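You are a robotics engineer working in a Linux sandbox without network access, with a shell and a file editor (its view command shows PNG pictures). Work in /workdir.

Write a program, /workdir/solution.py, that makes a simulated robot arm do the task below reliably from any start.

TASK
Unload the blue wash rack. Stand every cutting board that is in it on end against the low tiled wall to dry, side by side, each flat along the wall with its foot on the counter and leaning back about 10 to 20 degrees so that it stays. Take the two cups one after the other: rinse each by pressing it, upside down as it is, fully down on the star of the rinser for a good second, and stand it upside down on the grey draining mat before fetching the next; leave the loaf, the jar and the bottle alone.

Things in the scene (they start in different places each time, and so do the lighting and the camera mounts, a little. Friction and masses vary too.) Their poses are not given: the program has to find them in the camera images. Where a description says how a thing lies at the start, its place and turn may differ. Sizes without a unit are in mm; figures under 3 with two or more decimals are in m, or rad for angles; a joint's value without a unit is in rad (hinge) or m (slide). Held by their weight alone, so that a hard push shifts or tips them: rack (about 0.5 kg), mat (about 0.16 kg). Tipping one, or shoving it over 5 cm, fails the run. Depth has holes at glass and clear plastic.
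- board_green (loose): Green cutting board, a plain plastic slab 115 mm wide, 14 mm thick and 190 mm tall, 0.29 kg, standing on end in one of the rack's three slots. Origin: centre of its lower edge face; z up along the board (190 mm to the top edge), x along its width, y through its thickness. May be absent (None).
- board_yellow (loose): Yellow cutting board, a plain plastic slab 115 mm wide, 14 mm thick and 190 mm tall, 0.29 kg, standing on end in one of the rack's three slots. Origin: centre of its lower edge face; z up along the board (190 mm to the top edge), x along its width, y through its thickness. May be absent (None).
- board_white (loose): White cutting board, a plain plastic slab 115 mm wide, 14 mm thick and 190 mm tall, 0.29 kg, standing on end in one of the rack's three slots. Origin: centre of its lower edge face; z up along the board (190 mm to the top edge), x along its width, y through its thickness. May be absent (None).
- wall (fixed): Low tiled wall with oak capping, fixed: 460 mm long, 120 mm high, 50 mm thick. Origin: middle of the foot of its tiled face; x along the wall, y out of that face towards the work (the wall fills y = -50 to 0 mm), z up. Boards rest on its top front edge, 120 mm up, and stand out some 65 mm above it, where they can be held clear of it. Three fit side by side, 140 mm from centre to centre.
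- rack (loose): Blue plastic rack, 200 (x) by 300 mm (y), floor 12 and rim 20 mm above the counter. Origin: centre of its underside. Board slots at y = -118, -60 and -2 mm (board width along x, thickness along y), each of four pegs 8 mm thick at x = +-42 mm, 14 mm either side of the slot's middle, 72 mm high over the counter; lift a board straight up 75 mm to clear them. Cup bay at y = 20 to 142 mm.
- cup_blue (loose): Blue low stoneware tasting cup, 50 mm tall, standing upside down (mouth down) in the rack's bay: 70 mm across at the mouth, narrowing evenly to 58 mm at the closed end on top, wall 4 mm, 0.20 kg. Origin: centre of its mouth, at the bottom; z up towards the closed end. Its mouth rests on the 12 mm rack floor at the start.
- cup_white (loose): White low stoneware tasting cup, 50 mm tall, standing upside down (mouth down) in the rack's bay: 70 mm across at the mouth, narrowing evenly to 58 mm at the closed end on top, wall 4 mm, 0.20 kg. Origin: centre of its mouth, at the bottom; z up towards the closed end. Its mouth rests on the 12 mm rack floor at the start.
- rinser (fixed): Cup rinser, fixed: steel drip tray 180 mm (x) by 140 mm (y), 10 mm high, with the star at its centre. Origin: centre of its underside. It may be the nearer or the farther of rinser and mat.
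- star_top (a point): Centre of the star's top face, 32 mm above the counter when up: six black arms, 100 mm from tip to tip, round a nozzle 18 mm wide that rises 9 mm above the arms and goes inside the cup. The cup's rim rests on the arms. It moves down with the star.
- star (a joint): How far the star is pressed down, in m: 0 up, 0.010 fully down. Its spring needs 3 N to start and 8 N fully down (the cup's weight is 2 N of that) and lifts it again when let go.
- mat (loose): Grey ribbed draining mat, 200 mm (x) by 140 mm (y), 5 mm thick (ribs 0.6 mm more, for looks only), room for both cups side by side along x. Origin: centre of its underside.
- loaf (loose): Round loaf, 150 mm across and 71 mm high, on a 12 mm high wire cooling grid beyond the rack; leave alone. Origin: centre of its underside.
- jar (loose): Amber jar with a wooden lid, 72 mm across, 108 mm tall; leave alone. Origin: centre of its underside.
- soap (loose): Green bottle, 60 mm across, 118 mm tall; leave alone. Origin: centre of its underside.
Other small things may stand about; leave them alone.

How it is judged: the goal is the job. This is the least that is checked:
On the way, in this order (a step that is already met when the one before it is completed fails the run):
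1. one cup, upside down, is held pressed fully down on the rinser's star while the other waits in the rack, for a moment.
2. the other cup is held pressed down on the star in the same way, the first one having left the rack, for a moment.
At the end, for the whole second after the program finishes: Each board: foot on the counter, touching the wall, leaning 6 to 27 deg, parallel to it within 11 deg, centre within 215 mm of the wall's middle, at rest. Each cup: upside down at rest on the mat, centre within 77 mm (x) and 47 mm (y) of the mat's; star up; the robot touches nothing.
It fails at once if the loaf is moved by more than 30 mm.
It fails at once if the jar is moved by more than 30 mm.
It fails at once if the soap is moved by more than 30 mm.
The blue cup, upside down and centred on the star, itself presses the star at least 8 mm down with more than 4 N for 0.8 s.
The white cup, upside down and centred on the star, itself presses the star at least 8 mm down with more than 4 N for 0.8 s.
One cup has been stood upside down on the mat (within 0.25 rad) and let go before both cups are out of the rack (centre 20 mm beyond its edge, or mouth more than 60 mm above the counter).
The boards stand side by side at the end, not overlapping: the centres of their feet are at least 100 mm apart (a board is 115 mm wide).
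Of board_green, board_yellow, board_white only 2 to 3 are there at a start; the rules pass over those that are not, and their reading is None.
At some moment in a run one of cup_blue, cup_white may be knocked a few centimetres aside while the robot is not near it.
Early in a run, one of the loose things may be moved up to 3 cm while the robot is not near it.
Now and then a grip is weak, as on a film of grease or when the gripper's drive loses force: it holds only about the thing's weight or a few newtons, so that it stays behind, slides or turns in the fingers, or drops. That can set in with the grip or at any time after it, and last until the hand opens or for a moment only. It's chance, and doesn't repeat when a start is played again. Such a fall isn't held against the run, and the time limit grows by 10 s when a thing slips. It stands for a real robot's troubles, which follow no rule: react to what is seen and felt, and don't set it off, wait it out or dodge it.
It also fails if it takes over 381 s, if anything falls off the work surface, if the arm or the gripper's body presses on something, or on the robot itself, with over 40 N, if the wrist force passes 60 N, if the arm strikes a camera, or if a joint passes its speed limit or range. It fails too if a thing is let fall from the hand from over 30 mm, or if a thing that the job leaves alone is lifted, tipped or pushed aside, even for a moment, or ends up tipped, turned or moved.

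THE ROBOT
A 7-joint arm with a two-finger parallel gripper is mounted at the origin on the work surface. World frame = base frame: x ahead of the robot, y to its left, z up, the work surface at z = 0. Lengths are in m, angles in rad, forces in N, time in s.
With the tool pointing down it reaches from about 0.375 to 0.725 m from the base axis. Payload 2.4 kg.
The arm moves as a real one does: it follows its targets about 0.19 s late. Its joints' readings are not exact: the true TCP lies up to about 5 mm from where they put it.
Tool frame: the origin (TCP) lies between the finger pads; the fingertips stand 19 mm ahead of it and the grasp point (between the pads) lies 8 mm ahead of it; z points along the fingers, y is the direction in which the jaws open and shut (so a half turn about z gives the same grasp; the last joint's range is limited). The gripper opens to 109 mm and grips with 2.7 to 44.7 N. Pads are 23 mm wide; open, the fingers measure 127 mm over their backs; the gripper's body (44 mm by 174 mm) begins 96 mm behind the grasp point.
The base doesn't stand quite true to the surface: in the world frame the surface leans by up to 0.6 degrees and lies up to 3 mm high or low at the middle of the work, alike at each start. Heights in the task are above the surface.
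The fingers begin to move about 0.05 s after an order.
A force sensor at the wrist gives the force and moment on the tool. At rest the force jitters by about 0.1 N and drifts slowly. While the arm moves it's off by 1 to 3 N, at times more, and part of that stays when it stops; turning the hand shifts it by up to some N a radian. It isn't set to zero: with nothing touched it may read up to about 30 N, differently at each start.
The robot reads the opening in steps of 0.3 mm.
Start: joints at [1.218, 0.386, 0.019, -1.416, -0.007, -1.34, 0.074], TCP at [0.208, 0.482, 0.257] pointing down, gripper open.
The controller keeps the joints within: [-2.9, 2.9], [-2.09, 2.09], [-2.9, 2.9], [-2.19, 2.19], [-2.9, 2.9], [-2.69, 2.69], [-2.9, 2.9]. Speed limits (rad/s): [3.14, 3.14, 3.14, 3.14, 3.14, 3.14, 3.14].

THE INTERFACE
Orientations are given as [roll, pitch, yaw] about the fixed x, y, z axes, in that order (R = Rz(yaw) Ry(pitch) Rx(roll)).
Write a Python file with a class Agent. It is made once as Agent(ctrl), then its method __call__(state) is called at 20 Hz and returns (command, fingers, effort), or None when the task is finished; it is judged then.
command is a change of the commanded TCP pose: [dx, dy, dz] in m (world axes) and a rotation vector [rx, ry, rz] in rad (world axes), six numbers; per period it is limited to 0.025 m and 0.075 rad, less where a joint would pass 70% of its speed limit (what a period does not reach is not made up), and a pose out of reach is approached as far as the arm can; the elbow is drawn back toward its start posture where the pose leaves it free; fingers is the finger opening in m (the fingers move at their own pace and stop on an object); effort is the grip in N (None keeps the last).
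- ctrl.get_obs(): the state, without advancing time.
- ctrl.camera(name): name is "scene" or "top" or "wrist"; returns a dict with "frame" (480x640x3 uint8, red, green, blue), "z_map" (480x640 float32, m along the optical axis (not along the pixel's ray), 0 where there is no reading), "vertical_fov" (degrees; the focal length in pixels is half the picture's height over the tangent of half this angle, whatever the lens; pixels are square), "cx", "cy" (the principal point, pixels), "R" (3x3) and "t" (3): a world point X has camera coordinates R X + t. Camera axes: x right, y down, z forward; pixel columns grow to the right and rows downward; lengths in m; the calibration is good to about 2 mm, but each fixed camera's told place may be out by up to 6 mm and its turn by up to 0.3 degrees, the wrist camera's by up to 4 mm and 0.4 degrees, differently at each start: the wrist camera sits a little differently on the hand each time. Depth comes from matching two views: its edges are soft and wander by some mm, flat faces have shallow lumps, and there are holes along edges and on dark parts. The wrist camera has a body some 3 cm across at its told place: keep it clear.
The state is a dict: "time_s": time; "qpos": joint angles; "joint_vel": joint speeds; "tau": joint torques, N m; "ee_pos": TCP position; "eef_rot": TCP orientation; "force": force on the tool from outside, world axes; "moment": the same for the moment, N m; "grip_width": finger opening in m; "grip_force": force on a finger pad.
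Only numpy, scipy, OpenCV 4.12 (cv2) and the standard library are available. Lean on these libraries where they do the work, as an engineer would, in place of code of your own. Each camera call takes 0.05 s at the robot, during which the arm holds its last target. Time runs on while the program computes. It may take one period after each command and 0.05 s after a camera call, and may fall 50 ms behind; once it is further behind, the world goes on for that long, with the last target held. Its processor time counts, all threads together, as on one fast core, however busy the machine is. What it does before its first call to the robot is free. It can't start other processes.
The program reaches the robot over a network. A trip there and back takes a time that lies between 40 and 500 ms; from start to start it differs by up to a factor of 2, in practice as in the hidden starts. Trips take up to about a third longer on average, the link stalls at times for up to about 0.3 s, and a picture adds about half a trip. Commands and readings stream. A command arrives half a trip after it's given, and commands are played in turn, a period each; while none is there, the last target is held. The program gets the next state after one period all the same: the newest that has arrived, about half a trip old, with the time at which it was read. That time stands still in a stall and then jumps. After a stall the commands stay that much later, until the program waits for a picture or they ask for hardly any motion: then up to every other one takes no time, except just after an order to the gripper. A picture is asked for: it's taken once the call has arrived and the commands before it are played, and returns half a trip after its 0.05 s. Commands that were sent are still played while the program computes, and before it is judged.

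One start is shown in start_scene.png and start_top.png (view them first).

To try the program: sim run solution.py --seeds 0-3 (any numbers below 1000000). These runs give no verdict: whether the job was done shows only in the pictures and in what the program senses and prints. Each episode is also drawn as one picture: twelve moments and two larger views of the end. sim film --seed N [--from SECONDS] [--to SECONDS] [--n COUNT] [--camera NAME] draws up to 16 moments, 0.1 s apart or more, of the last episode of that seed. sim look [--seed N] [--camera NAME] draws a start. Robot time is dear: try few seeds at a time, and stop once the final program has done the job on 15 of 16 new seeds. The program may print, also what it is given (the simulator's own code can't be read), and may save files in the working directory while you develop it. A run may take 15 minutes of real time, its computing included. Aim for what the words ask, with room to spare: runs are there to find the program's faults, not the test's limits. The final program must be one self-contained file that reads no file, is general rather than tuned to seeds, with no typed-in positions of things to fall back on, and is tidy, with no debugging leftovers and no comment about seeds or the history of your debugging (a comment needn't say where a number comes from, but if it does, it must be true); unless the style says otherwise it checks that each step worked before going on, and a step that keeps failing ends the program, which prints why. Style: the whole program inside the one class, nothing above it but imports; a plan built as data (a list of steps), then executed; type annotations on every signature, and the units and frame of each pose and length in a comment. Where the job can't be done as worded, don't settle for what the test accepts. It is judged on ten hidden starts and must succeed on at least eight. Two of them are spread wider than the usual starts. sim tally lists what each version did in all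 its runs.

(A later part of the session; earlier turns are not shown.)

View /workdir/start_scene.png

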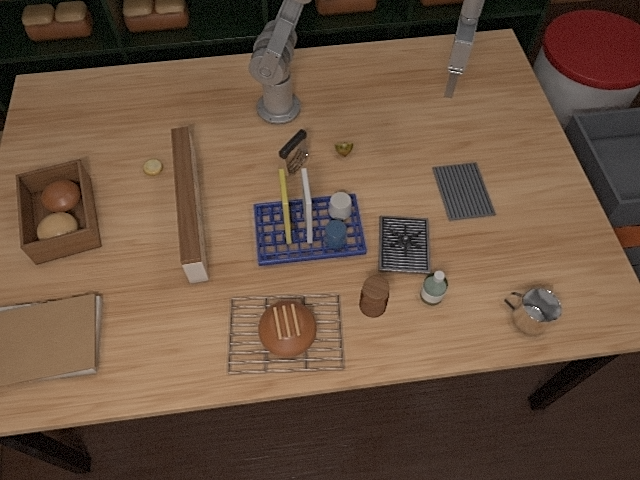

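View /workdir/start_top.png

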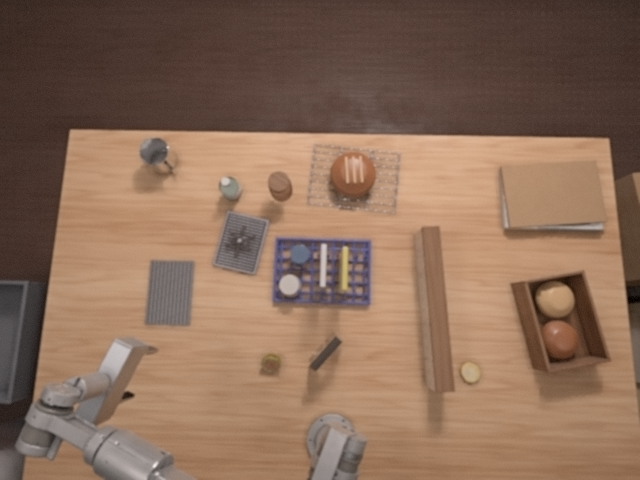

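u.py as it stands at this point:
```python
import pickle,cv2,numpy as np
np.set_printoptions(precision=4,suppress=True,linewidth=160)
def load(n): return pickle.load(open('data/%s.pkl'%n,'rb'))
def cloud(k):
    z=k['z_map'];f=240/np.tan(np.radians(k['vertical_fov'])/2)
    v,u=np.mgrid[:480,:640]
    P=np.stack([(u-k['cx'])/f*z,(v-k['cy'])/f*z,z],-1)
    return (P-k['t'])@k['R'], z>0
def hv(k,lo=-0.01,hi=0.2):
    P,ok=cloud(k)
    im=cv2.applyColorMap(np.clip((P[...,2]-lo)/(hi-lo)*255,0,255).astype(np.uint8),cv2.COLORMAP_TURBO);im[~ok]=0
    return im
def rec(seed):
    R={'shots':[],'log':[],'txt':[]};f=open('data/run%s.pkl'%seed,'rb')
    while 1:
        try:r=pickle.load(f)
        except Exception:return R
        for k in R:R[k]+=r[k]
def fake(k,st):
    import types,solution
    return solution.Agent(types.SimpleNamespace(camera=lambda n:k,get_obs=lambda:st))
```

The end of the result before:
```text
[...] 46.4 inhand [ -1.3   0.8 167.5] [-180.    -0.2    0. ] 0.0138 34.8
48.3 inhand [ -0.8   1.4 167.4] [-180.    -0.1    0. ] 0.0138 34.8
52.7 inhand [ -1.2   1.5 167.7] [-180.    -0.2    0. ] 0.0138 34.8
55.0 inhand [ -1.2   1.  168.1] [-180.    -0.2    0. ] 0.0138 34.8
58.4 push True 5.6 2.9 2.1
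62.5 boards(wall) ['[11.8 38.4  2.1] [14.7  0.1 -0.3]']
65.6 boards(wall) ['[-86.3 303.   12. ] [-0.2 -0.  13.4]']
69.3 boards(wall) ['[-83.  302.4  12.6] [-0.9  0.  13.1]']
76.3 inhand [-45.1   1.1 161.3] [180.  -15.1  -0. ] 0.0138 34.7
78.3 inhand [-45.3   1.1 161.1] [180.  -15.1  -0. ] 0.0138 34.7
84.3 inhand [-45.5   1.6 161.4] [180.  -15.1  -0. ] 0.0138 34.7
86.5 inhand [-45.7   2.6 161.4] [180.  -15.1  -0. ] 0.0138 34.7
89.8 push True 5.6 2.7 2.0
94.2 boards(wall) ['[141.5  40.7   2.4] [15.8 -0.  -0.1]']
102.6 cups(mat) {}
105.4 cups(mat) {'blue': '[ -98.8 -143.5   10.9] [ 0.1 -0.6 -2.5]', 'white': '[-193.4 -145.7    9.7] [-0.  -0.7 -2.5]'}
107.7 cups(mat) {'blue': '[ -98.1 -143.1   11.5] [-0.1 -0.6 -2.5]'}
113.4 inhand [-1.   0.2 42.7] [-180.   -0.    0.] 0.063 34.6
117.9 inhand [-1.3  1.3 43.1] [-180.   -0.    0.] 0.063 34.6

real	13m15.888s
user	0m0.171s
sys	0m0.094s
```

```bash
cd /workdir; stat -c '%n %w %y %s' dev.py data/run3.pkl data/run4.pkl pics/film_20* last.log ex.py data/e_*; uptime; python3 - <<'E'
from u import *
R=rec(3);S=R['shots'];print(len(S),len(rec(4)['shots']))
n,k,st=S[-1];a=fake(k,st);v=a.look('wrist')
H=cv2.cvtColor(v.rgb,cv2.COLOR_RGB2HSV);m=abs(v.height-.062)<.002
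from scipy import ndimage as ni
L,N=ni.label(m)
for i in range(1,N+1):
  if (L==i).sum()>500:print(np.percentile(H[L==i],[5,50,95],axis=0))
S4=rec(4)['shots']
ks=[k,S[3][1],S[6][1],S4[-3][1],S4[-2][1],S4[-1][1]]
cv2.imwrite('pics/a.png',np.vstack([np.hstack([f(q) for q in ks[j:j+3]]) for j in(0,3) for f in(lambda q:q['frame'][...,::-1],lambda q:hv(q,0,.3 if j==0 else .13))]))
E
```

View /workdir/pics/a.png

View /workdir/pics/film_20_4.png

```text
dev.py 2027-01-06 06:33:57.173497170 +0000 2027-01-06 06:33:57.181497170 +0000 40518
data/run3.pkl 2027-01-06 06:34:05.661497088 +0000 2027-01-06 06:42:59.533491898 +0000 55121267
data/run4.pkl 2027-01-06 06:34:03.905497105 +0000 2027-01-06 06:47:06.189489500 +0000 67108864
pics/film_20_3.png 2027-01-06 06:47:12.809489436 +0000 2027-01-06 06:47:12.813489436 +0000 1857563
pics/film_20_4.png 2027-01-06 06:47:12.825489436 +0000 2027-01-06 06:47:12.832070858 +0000 2039215
last.log 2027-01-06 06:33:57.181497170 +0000 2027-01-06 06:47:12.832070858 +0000 1423
ex.py 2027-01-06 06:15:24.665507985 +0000 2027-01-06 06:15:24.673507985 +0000 2068
data/e_504.pkl 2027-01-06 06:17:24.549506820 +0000 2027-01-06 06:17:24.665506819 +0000 15310946
data/e_598.pkl 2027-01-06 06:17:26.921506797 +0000 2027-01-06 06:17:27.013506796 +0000 15312108
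 06:47:50 up 53 min,  0 users,  load average: 0.72, 1.29, 1.06
25 30
[[ 13.  26. 191.]
 [ 15.  29. 196.]
 [ 16.  31. 200.]]
[[ 20.   135.05 179.  ]
 [ 20.   142.   182.  ]
 [ 21.   143.   185.  ]]
[[107.  26. 138.]
 [109.  32. 152.]
 [110.  45. 155.]]
```

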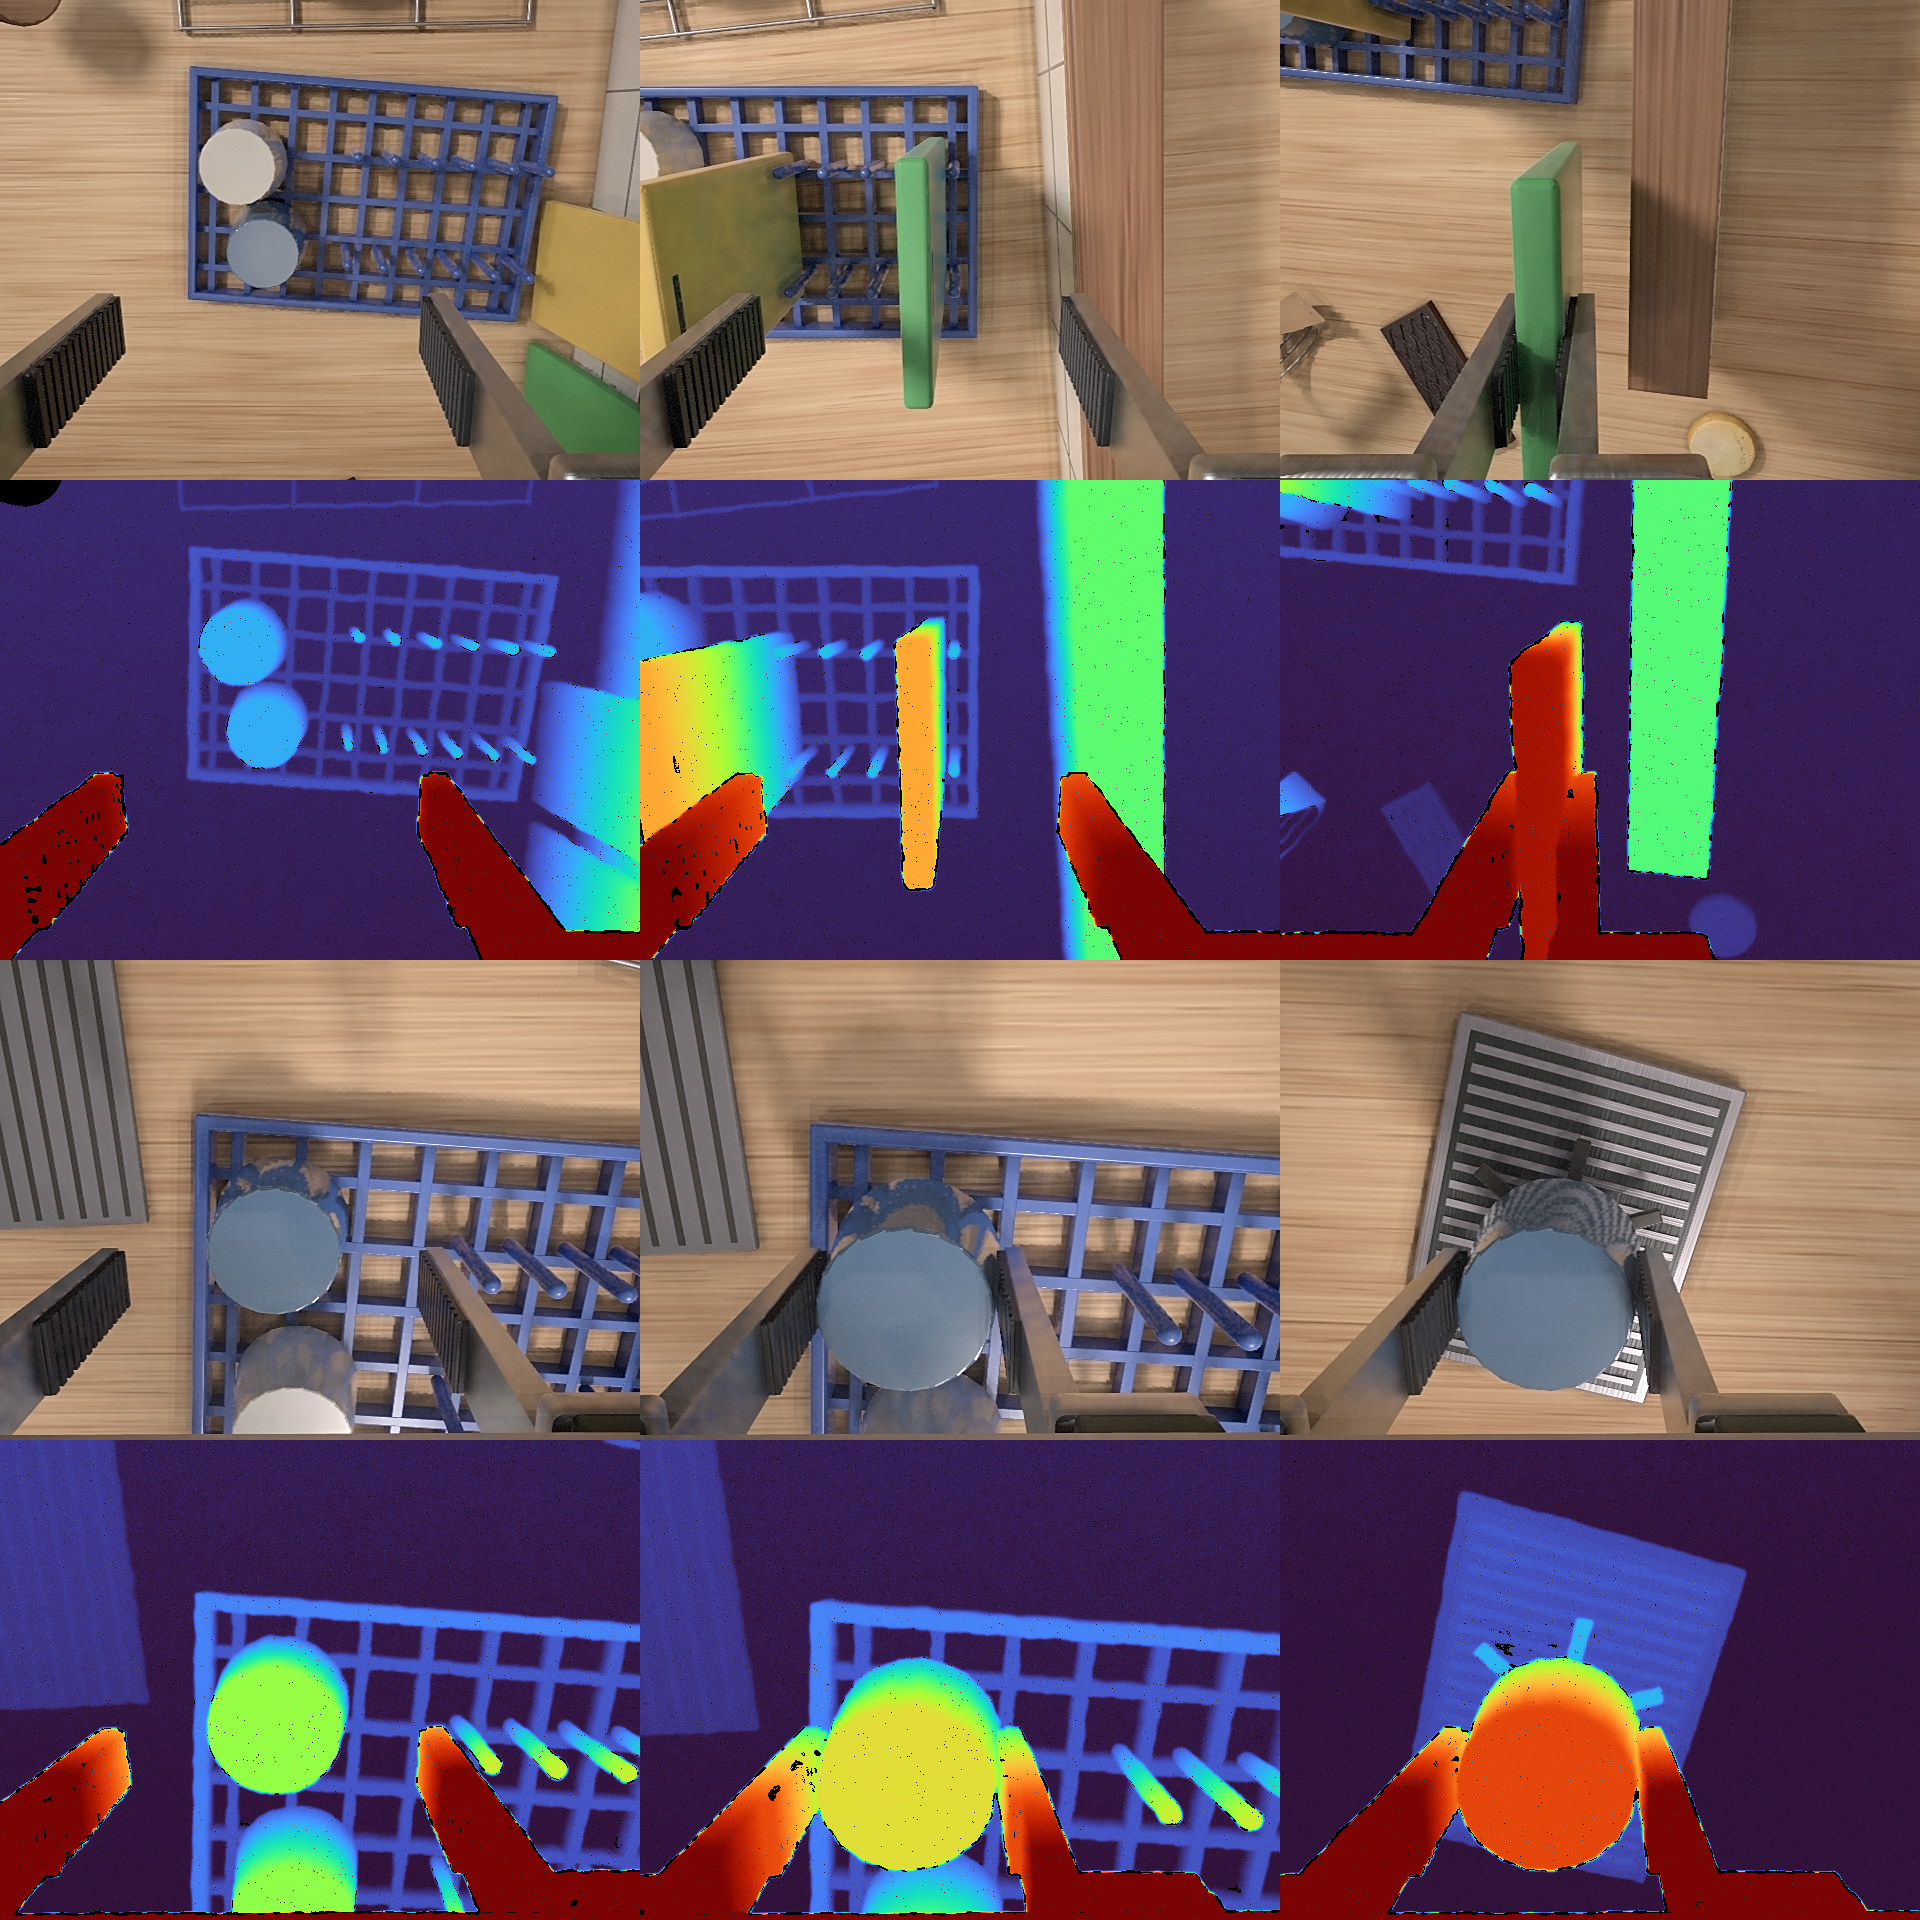

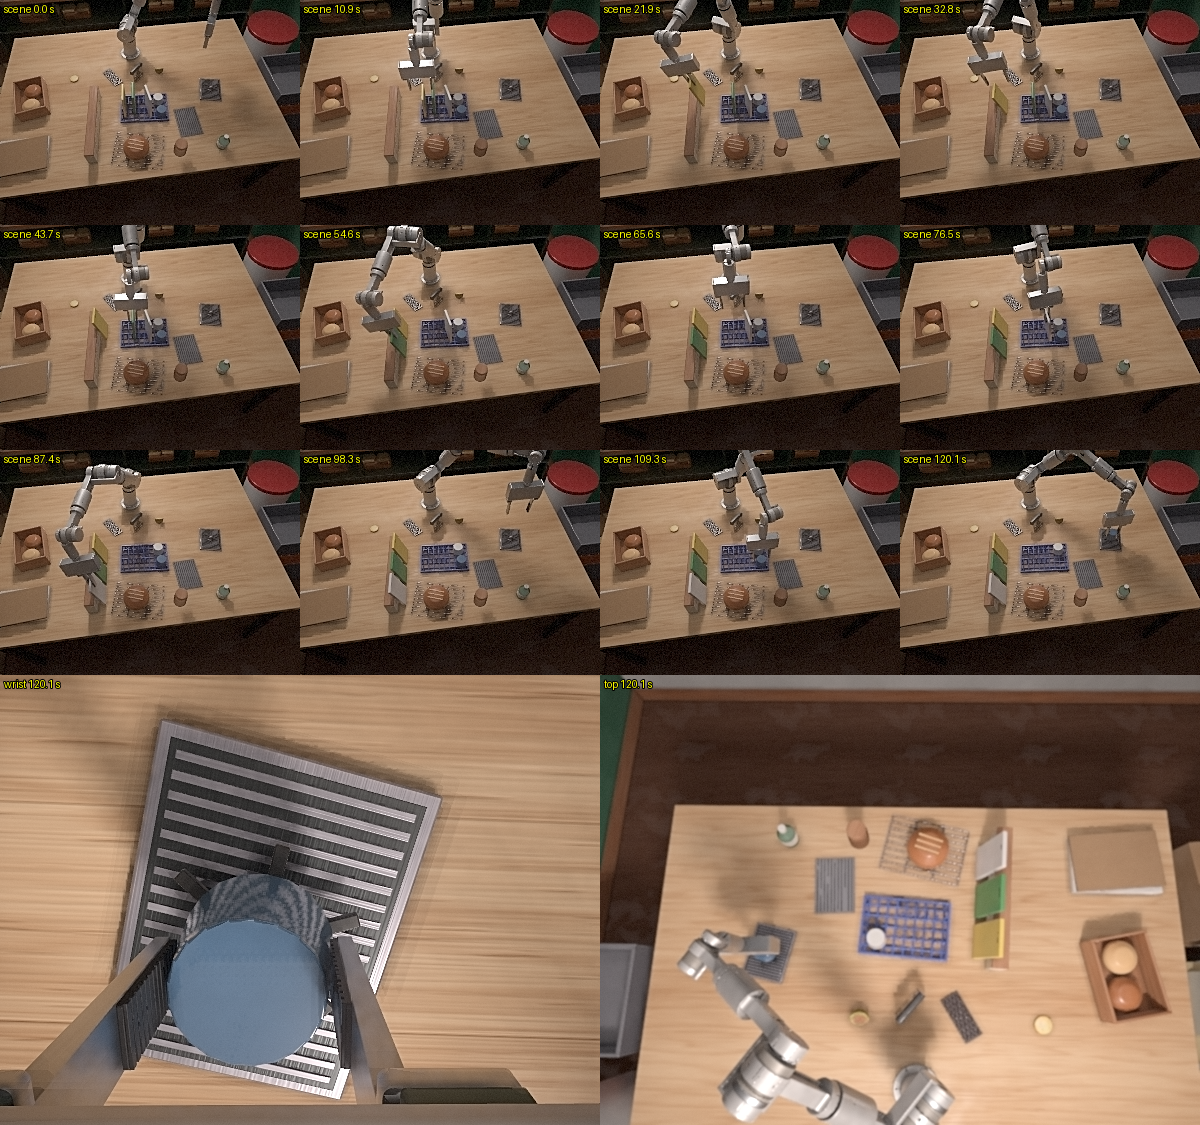

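```bash
cd /workdir; cat > tm.py <<'E'
import numpy as np,time
class Agent:
    def __init__(s,c): s.c=c;s.g=s.run()
    def __call__(s,st): return next(s.g,None)
    def run(s):
        for n in('top','top','wrist','wrist','wrist','scene'):
            t=time.time();s.c.camera(n);print(n,time.time()-t)
            yield np.zeros(6),.109,20
        for v in(0,.001):
            t=time.time()
            for i in range(40): yield np.array([v,0,0,0,0,0]),.109,20
            print('2s',time.time()-t)
        t=time.time();s.c.camera('wrist');print(time.time()-t)
E
time sim run tm.py --seeds 4
```

```text
seed 4: ran (8.72 s)
  peaks (forces smoothed over 0.04 s; joint_speed as a share of its limit): {'wrist_N': 0.22, 'joint_speed': 0.01}
  printed:
    top 2.6291918754577637
    top 3.814666986465454
    wrist 2.7695469856262207
    wrist 2.893908739089966
    wrist 2.7140426635742188
    scene 3.259655475616455
    2s 8.065503120422363
    2s 8.149059295654297
    2.926250696182251
seed 4 drawn, picture: /workdir/pics/film_21_4.png
1 run

real	0m52.411s
user	0m0.075s
sys	0m0.042s
```

```bash
cd /workdir; python3 - <<'E'
from u import *
L=rec(3)['log']
for a,b,n in((16.2,19,1),(28.5,32.4,2)):
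  for st,T,o,h in [l for l in L if a<l[0]['time_s']<b][::n]:print('%.2f'%st['time_s'],np.round(T[:3,3]*1e3,1),np.round((st['ee_pos']-T[:3,3])*1e3,1),np.round(st['force'],1),'%.4f %.4f %.1f'%(o,st['grip_width'],st['grip_force']))
  print()
E
```

```text
16.22 [ 591.4 -253.4  186.4] [ 0.6 -0.4 19.2] [ 5.2 -0.5  1. ] 0.0360 0.0360 0.0
16.27 [ 591.4 -253.4  186.4] [ 0.6 -0.4 16.5] [ 4.8 -0.1  1. ] 0.0360 0.0360 0.0
16.41 [ 591.4 -253.4  186.4] [ 0.7 -0.6  9.9] [ 3.6 -0.8  0.4] 0.0360 0.0360 0.0
16.47 [ 591.4 -253.4  186.4] [ 0.8 -0.4  7.5] [ 4.4 -0.4  0. ] 0.0360 0.0360 0.0
16.52 [ 591.4 -253.4  186.4] [ 0.9 -0.3  5.9] [ 4.2 -0.5  0.1] 0.0360 0.0360 0.0
16.57 [ 591.4 -253.4  186.4] [ 0.9 -0.2  4.4] [ 4.9 -0.3  0.3] 0.0360 0.0360 0.0
16.60 [ 591.4 -253.4  186.4] [ 0.9 -0.1  3.6] [ 4.2  0.2 -0.2] 0.0360 0.0360 0.0
16.65 [ 591.4 -253.4  186.4] [ 1.  -0.1  2.7] [ 4.2 -0.4  0.4] 0.0360 0.0360 0.0
16.70 [ 591.4 -253.4  186.4] [ 1.  -0.1  2.1] [ 4.4 -0.6  0.5] 0.0360 0.0360 0.0
16.77 [ 591.4 -253.4  186.4] [ 1.1 -0.   1.7] [ 4.3 -0.5  0.2] 0.0360 0.0360 0.0
16.82 [ 591.4 -253.4  186.4] [ 1.1 -0.   1.6] [ 4.2 -0.6  0.1] 0.0360 0.0360 0.0
16.88 [ 591.4 -253.4  186.4] [1.1 0.  1.4] [ 4.4 -0.4 -0.2] 0.0360 0.0360 0.0
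16.93 [ 591.4 -253.4  186.4] [1.  0.  1.4] [ 4.3 -0.1  0.1] 0.0341 0.0360 0.0
16.98 [ 591.4 -253.4  186.4] [ 1.  -0.   1.4] [ 4.5 -0.4  0.1] 0.0321 0.0360 0.0
17.02 [ 591.4 -253.4  186.4] [ 1.  -0.   1.4] [ 4.3 -0.2  0.4] 0.0302 0.0360 0.0
17.07 [ 591.4 -253.4  186.4] [1.  0.  1.3] [ 4.2 -0.2  0.2] 0.0283 0.0360 0.0
17.12 [ 591.4 -253.4  186.4] [ 1.  -0.   1.3] [ 4.7 -0.4  0.2] 0.0264 0.0360 0.0
17.18 [ 591.4 -253.4  186.4] [ 1.  -0.1  1.3] [4.6 0.1 0.1] 0.0244 0.0360 0.0
17.23 [ 591.4 -253.4  186.4] [1.1 0.2 1.3] [ 4.7 -0.2  0.3] 0.0225 0.0360 0.0
17.27 [ 591.4 -253.4  186.4] [1.1 0.2 1.3] [ 4.7 -0.4 -0. ] 0.0206 0.0360 0.0
17.32 [ 591.4 -253.4  186.4] [1.2 0.3 1.2] [ 4.9 -0.4  0.3] 0.0186 0.0360 0.0
17.38 [ 591.4 -253.4  186.4] [1.2 0.3 1.2] [ 4.8 -0.2  0.4] 0.0167 0.0352 0.0
17.38 [ 591.4 -253.4  186.4] [1.2 0.4 1.2] [ 4.4 -0.3  0.4] 0.0148 0.0352 0.0
17.42 [ 591.4 -253.4  186.4] [1.2 0.4 1.2] [ 4.6 -0.2  0.5] 0.0129 0.0342 0.0
17.47 [ 591.4 -253.4  186.4] [1.2 0.4 1.2] [ 4.4 -0.1  0.4] 0.0109 0.0324 0.0
17.52 [ 591.4 -253.4  186.4] [1.3 0.5 1.2] [4.6 0.  0.2] 0.0090 0.0306 0.0
17.59 [ 591.4 -253.4  186.4] [1.3 0.6 1.2] [ 4.8 -0.   0.2] 0.0000 0.0278 0.0
17.64 [ 591.4 -253.4  186.4] [1.4 0.6 1.2] [4.6 0.  0.3] 0.0000 0.0258 0.0
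17.68 [ 591.4 -253.4  186.4] [1.3 0.7 1.1] [ 4.7 -0.1  0.7] 0.0000 0.0240 0.0
17.73 [ 591.4 -253.4  186.4] [1.4 0.7 1.2] [ 4.7 -0.   0.2] 0.0000 0.0222 0.0
17.78 [ 591.4 -253.4  186.4] [1.3 0.5 1.1] [ 4.8 -0.   0.3] 0.0000 0.0201 0.0
17.83 [ 591.4 -253.4  186.4] [1.2 0.4 1.1] [ 4.6 -0.   0.4] 0.0000 0.0184 0.0
17.88 [ 591.4 -253.4  186.4] [1.2 0.3 1.1] [ 4.9 -0.1  0.1] 0.0000 0.0163 0.0
17.93 [ 591.4 -253.4  186.4] [1.2 0.3 1.1] [5.1 0.4 0.6] 0.0000 0.0148 0.1
17.98 [ 591.4 -253.4  186.4] [1.1 0.6 1.1] [5.1 0.7 0.1] 0.0000 0.0138 34.8
18.02 [ 591.4 -253.4  186.4] [1.1 0.6 1.1] [ 4.9 -0.3  2. ] 0.0000 0.0138 34.8
18.07 [ 591.4 -253.4  186.4] [1.1 0.7 1.1] [ 4.6 -0.5  1.5] 0.0000 0.0138 34.8
18.12 [ 591.4 -253.4  186.4] [1.1 0.6 1.1] [ 4.6 -0.3  1.5] 0.0000 0.0138 34.8
18.17 [ 591.4 -253.4  186.4] [1.1 0.6 1.1] [ 5.1 -0.1  1.3] 0.0000 0.0138 34.8
18.23 [ 591.4 -253.4  186.4] [1.1 0.6 1.1] [5.2 0.  1.5] 0.0000 0.0138 34.8
18.27 [ 591.4 -253.4  186.4] [1.1 0.6 1.1] [ 4.9 -0.   1.5] 0.0000 0.0138 34.8
18.32 [ 591.4 -253.4  186.4] [1.1 0.5 1.1] [5.  0.2 1.5] 0.0000 0.0138 34.8
18.41 [ 591.4 -253.4  187.1] [1.1 0.6 0.4] [ 4.8 -0.   1.7] 0.0000 0.0138 34.8
18.46 [ 591.5 -253.6  188.9] [ 0.9  0.6 -1.4] [4.8 0.3 1.4] 0.0000 0.0138 34.8
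18.52 [ 591.7 -253.8  191.6] [ 0.8  0.9 -4.1] [4.7 0.1 1.7] 0.0000 0.0138 34.9
18.57 [ 591.9 -254.1  194.7] [ 0.6  1.1 -7.3] [4.9 0.4 2.2] 0.0000 0.0138 34.9
18.60 [ 592.1 -254.3  198.1] [  0.4   1.4 -10.6] [4.6 0.5 2.1] 0.0000 0.0138 34.9
18.62 [ 592.3 -254.6  201.2] [  0.2   1.5 -13.8] [4.8 0.5 2.2] 0.0000 0.0138 34.9
18.68 [ 592.5 -254.8  203.9] [  0.    1.8 -16.4] [4.7 0.6 2.3] 0.0000 0.0138 34.9
18.73 [ 592.6 -254.9  205.7] [ -0.1   1.9 -18.3] [4.9 0.8 2.4] 0.0000 0.0138 34.9
18.76 [ 592.6 -255.   206.4] [ -0.1   2.  -19. ] [4.7 0.9 2.3] 0.0000 0.0138 34.9
18.81 [ 592.6 -255.   206.4] [ -0.1   2.  -18.9] [4.5 0.8 2.6] 0.0000 0.0138 34.9
18.86 [ 592.6 -255.   206.4] [ -0.1   2.  -18.9] [4.6 1.1 2.5] 0.0000 0.0138 34.9
18.92 [ 592.6 -255.   206.4] [ -0.1   1.9 -18.9] [4.6 0.7 2.9] 0.0000 0.0138 34.9
18.97 [ 592.6 -255.   206.4] [ -0.1   1.9 -18.9] [5.4 0.7 2.1] 0.0000 0.0138 34.9

28.53 [ 400.4 -342.2  173.4] [ 0.3 -0.9  7.1] [ 4.8 -0.3 -3.2] 0.0000 0.0138 34.8
28.64 [ 400.4 -342.2  173.1] [ 0.4 -0.8  5.5] [ 5.  -0.2 -3.1] 0.0000 0.0138 34.8
28.73 [ 400.4 -342.2  172.9] [ 0.4 -0.8  4.2] [ 5.  -0.5 -3.1] 0.0000 0.0138 34.8
28.83 [ 400.4 -342.2  172.6] [ 0.4 -0.6  3.3] [ 4.7  0.  -3.4] 0.0000 0.0138 34.8
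28.89 [ 400.4 -342.2  172.4] [ 0.5 -0.6  3.2] [ 4.9 -0.  -3.2] 0.0000 0.0138 34.8
29.02 [ 400.4 -342.2  172.1] [ 0.6 -0.5  2.9] [ 5.1 -0.3 -3.2] 0.0000 0.0138 34.8
29.12 [ 400.4 -342.2  171.9] [ 0.8 -0.4  2.9] [ 5.  -0.4 -3.1] 0.0000 0.0138 34.8
29.22 [ 400.4 -342.2  171.6] [ 0.9 -0.2  2.9] [ 4.8 -0.3 -3.1] 0.0000 0.0138 34.8
29.33 [ 400.4 -342.2  171.4] [ 1.1 -0.   2.8] [ 4.6 -0.6 -2.7] 0.0000 0.0138 34.8
29.43 [ 400.4 -342.2  171.1] [1.1 0.  2.8] [ 5.  -0.2 -2.7] 0.0000 0.0138 34.8
29.53 [ 400.4 -342.2  170.9] [1.1 0.  2.8] [ 4.7 -0.3 -2.9] 0.0000 0.0138 34.8
29.63 [ 400.4 -342.2  170.6] [1.1 0.1 2.8] [ 5.1 -0.1 -3. ] 0.0000 0.0138 34.8
29.70 [ 400.4 -342.2  170.4] [1.2 0.1 2.9] [ 5.2 -0.3 -3. ] 0.0000 0.0138 34.8
29.83 [ 400.4 -342.2  170.1] [1.2 0.1 2.8] [ 4.9 -0.1 -2.9] 0.0000 0.0138 34.8
29.93 [ 400.4 -342.2  169.9] [1.2 0.1 2.8] [ 5.3 -0.2 -2.6] 0.0000 0.0138 34.8
30.03 [ 400.4 -342.2  169.6] [1.2 0.2 2.7] [ 5.2  0.  -2.4] 0.0000 0.0138 35.0
30.06 [ 400.4 -342.2  169.4] [1.2 0.2 2.9] [ 4.9  0.  -2.6] 0.0000 0.0138 35.0
30.15 [ 400.4 -342.2  169.1] [1.2 0.2 3. ] [ 4.7 -0.4 -2.8] 0.0000 0.0138 35.0
30.33 [ 400.4 -342.2  168.9] [1.3 0.3 2.7] [ 4.7 -0.7 -3.1] 0.0000 0.0138 35.0
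30.43 [ 400.4 -342.2  168.6] [1.3 0.2 2.7] [ 5.4 -0.7 -3.2] 0.0000 0.0138 35.0
30.53 [ 400.4 -342.2  168.4] [1.3 0.3 2.7] [ 4.8 -0.7 -3.2] 0.0000 0.0138 35.0
30.64 [ 400.4 -342.2  168.1] [1.4 0.3 2.7] [ 4.8 -0.6 -3. ] 0.0000 0.0138 35.0
30.73 [ 400.4 -342.2  167.9] [1.3 0.3 2.7] [ 5.  -0.5 -2.8] 0.0000 0.0138 35.0
30.82 [ 400.4 -342.2  167.6] [1.3 0.3 2.7] [ 5.  -0.2 -3. ] 0.0000 0.0138 35.0
30.87 [ 400.4 -342.2  167.4] [1.3 0.3 2.8] [ 4.8 -0.1 -2.9] 0.0000 0.0138 35.0
30.95 [ 400.4 -342.2  167.1] [1.3 0.3 3. ] [ 4.9 -0.1 -2.3] 0.0000 0.0138 35.0
31.13 [ 400.4 -342.2  167. ] [1.4 0.2 2.9] [ 5.2 -0.6 -0.4] 0.0138 0.0138 35.0
31.23 [ 400.4 -342.2  167. ] [1.5 0.2 2.8] [ 5.1 -0.6  0.7] 0.0176 0.0138 35.0
31.34 [ 400.4 -342.2  167. ] [1.5 0.1 2.7] [ 5.3 -0.7  2.5] 0.0214 0.0138 35.0
31.44 [ 400.4 -342.2  167. ] [1.6 0.1 2.7] [ 5.3 -1.   4.6] 0.0252 0.0138 35.0
31.54 [ 400.4 -342.2  167. ] [ 1.6 -0.   2.7] [ 5.3 -1.   6.3] 0.0291 0.0138 35.0
31.62 [ 400.4 -342.2  167. ] [ 2.  -0.2  2.2] [ 5.8 -1.2  0.7] 0.0329 0.0148 0.1
31.73 [ 400.4 -342.2  167. ] [1.3 0.2 1. ] [ 4.9 -1.2  0.4] 0.0367 0.0184 0.2
31.82 [ 400.4 -342.2  167. ] [1.1 0.1 0.9] [ 4.9 -0.8  0.6] 0.0405 0.0209 0.2
31.90 [ 400.4 -342.2  167. ] [1.2 0.1 0.9] [ 4.9 -0.6  0.1] 0.0444 0.0237 0.2
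32.02 [ 400.4 -342.2  167. ] [1.3 0.3 0.9] [ 4.8 -0.3  0.1] 0.0482 0.0281 0.0
32.13 [ 400.4 -342.2  167. ] [1.5 0.6 0.9] [ 4.5 -0.8  0.3] 0.0520 0.0326 0.0
32.22 [ 400.4 -342.2  167. ] [1.4 0.5 0.9] [ 4.7 -0.4  0.3] 0.0520 0.0357 0.0
32.28 [ 400.4 -342.2  167. ] [1.3 0.5 0.9] [ 4.7 -0.2  0. ] 0.0520 0.0383 0.0
```

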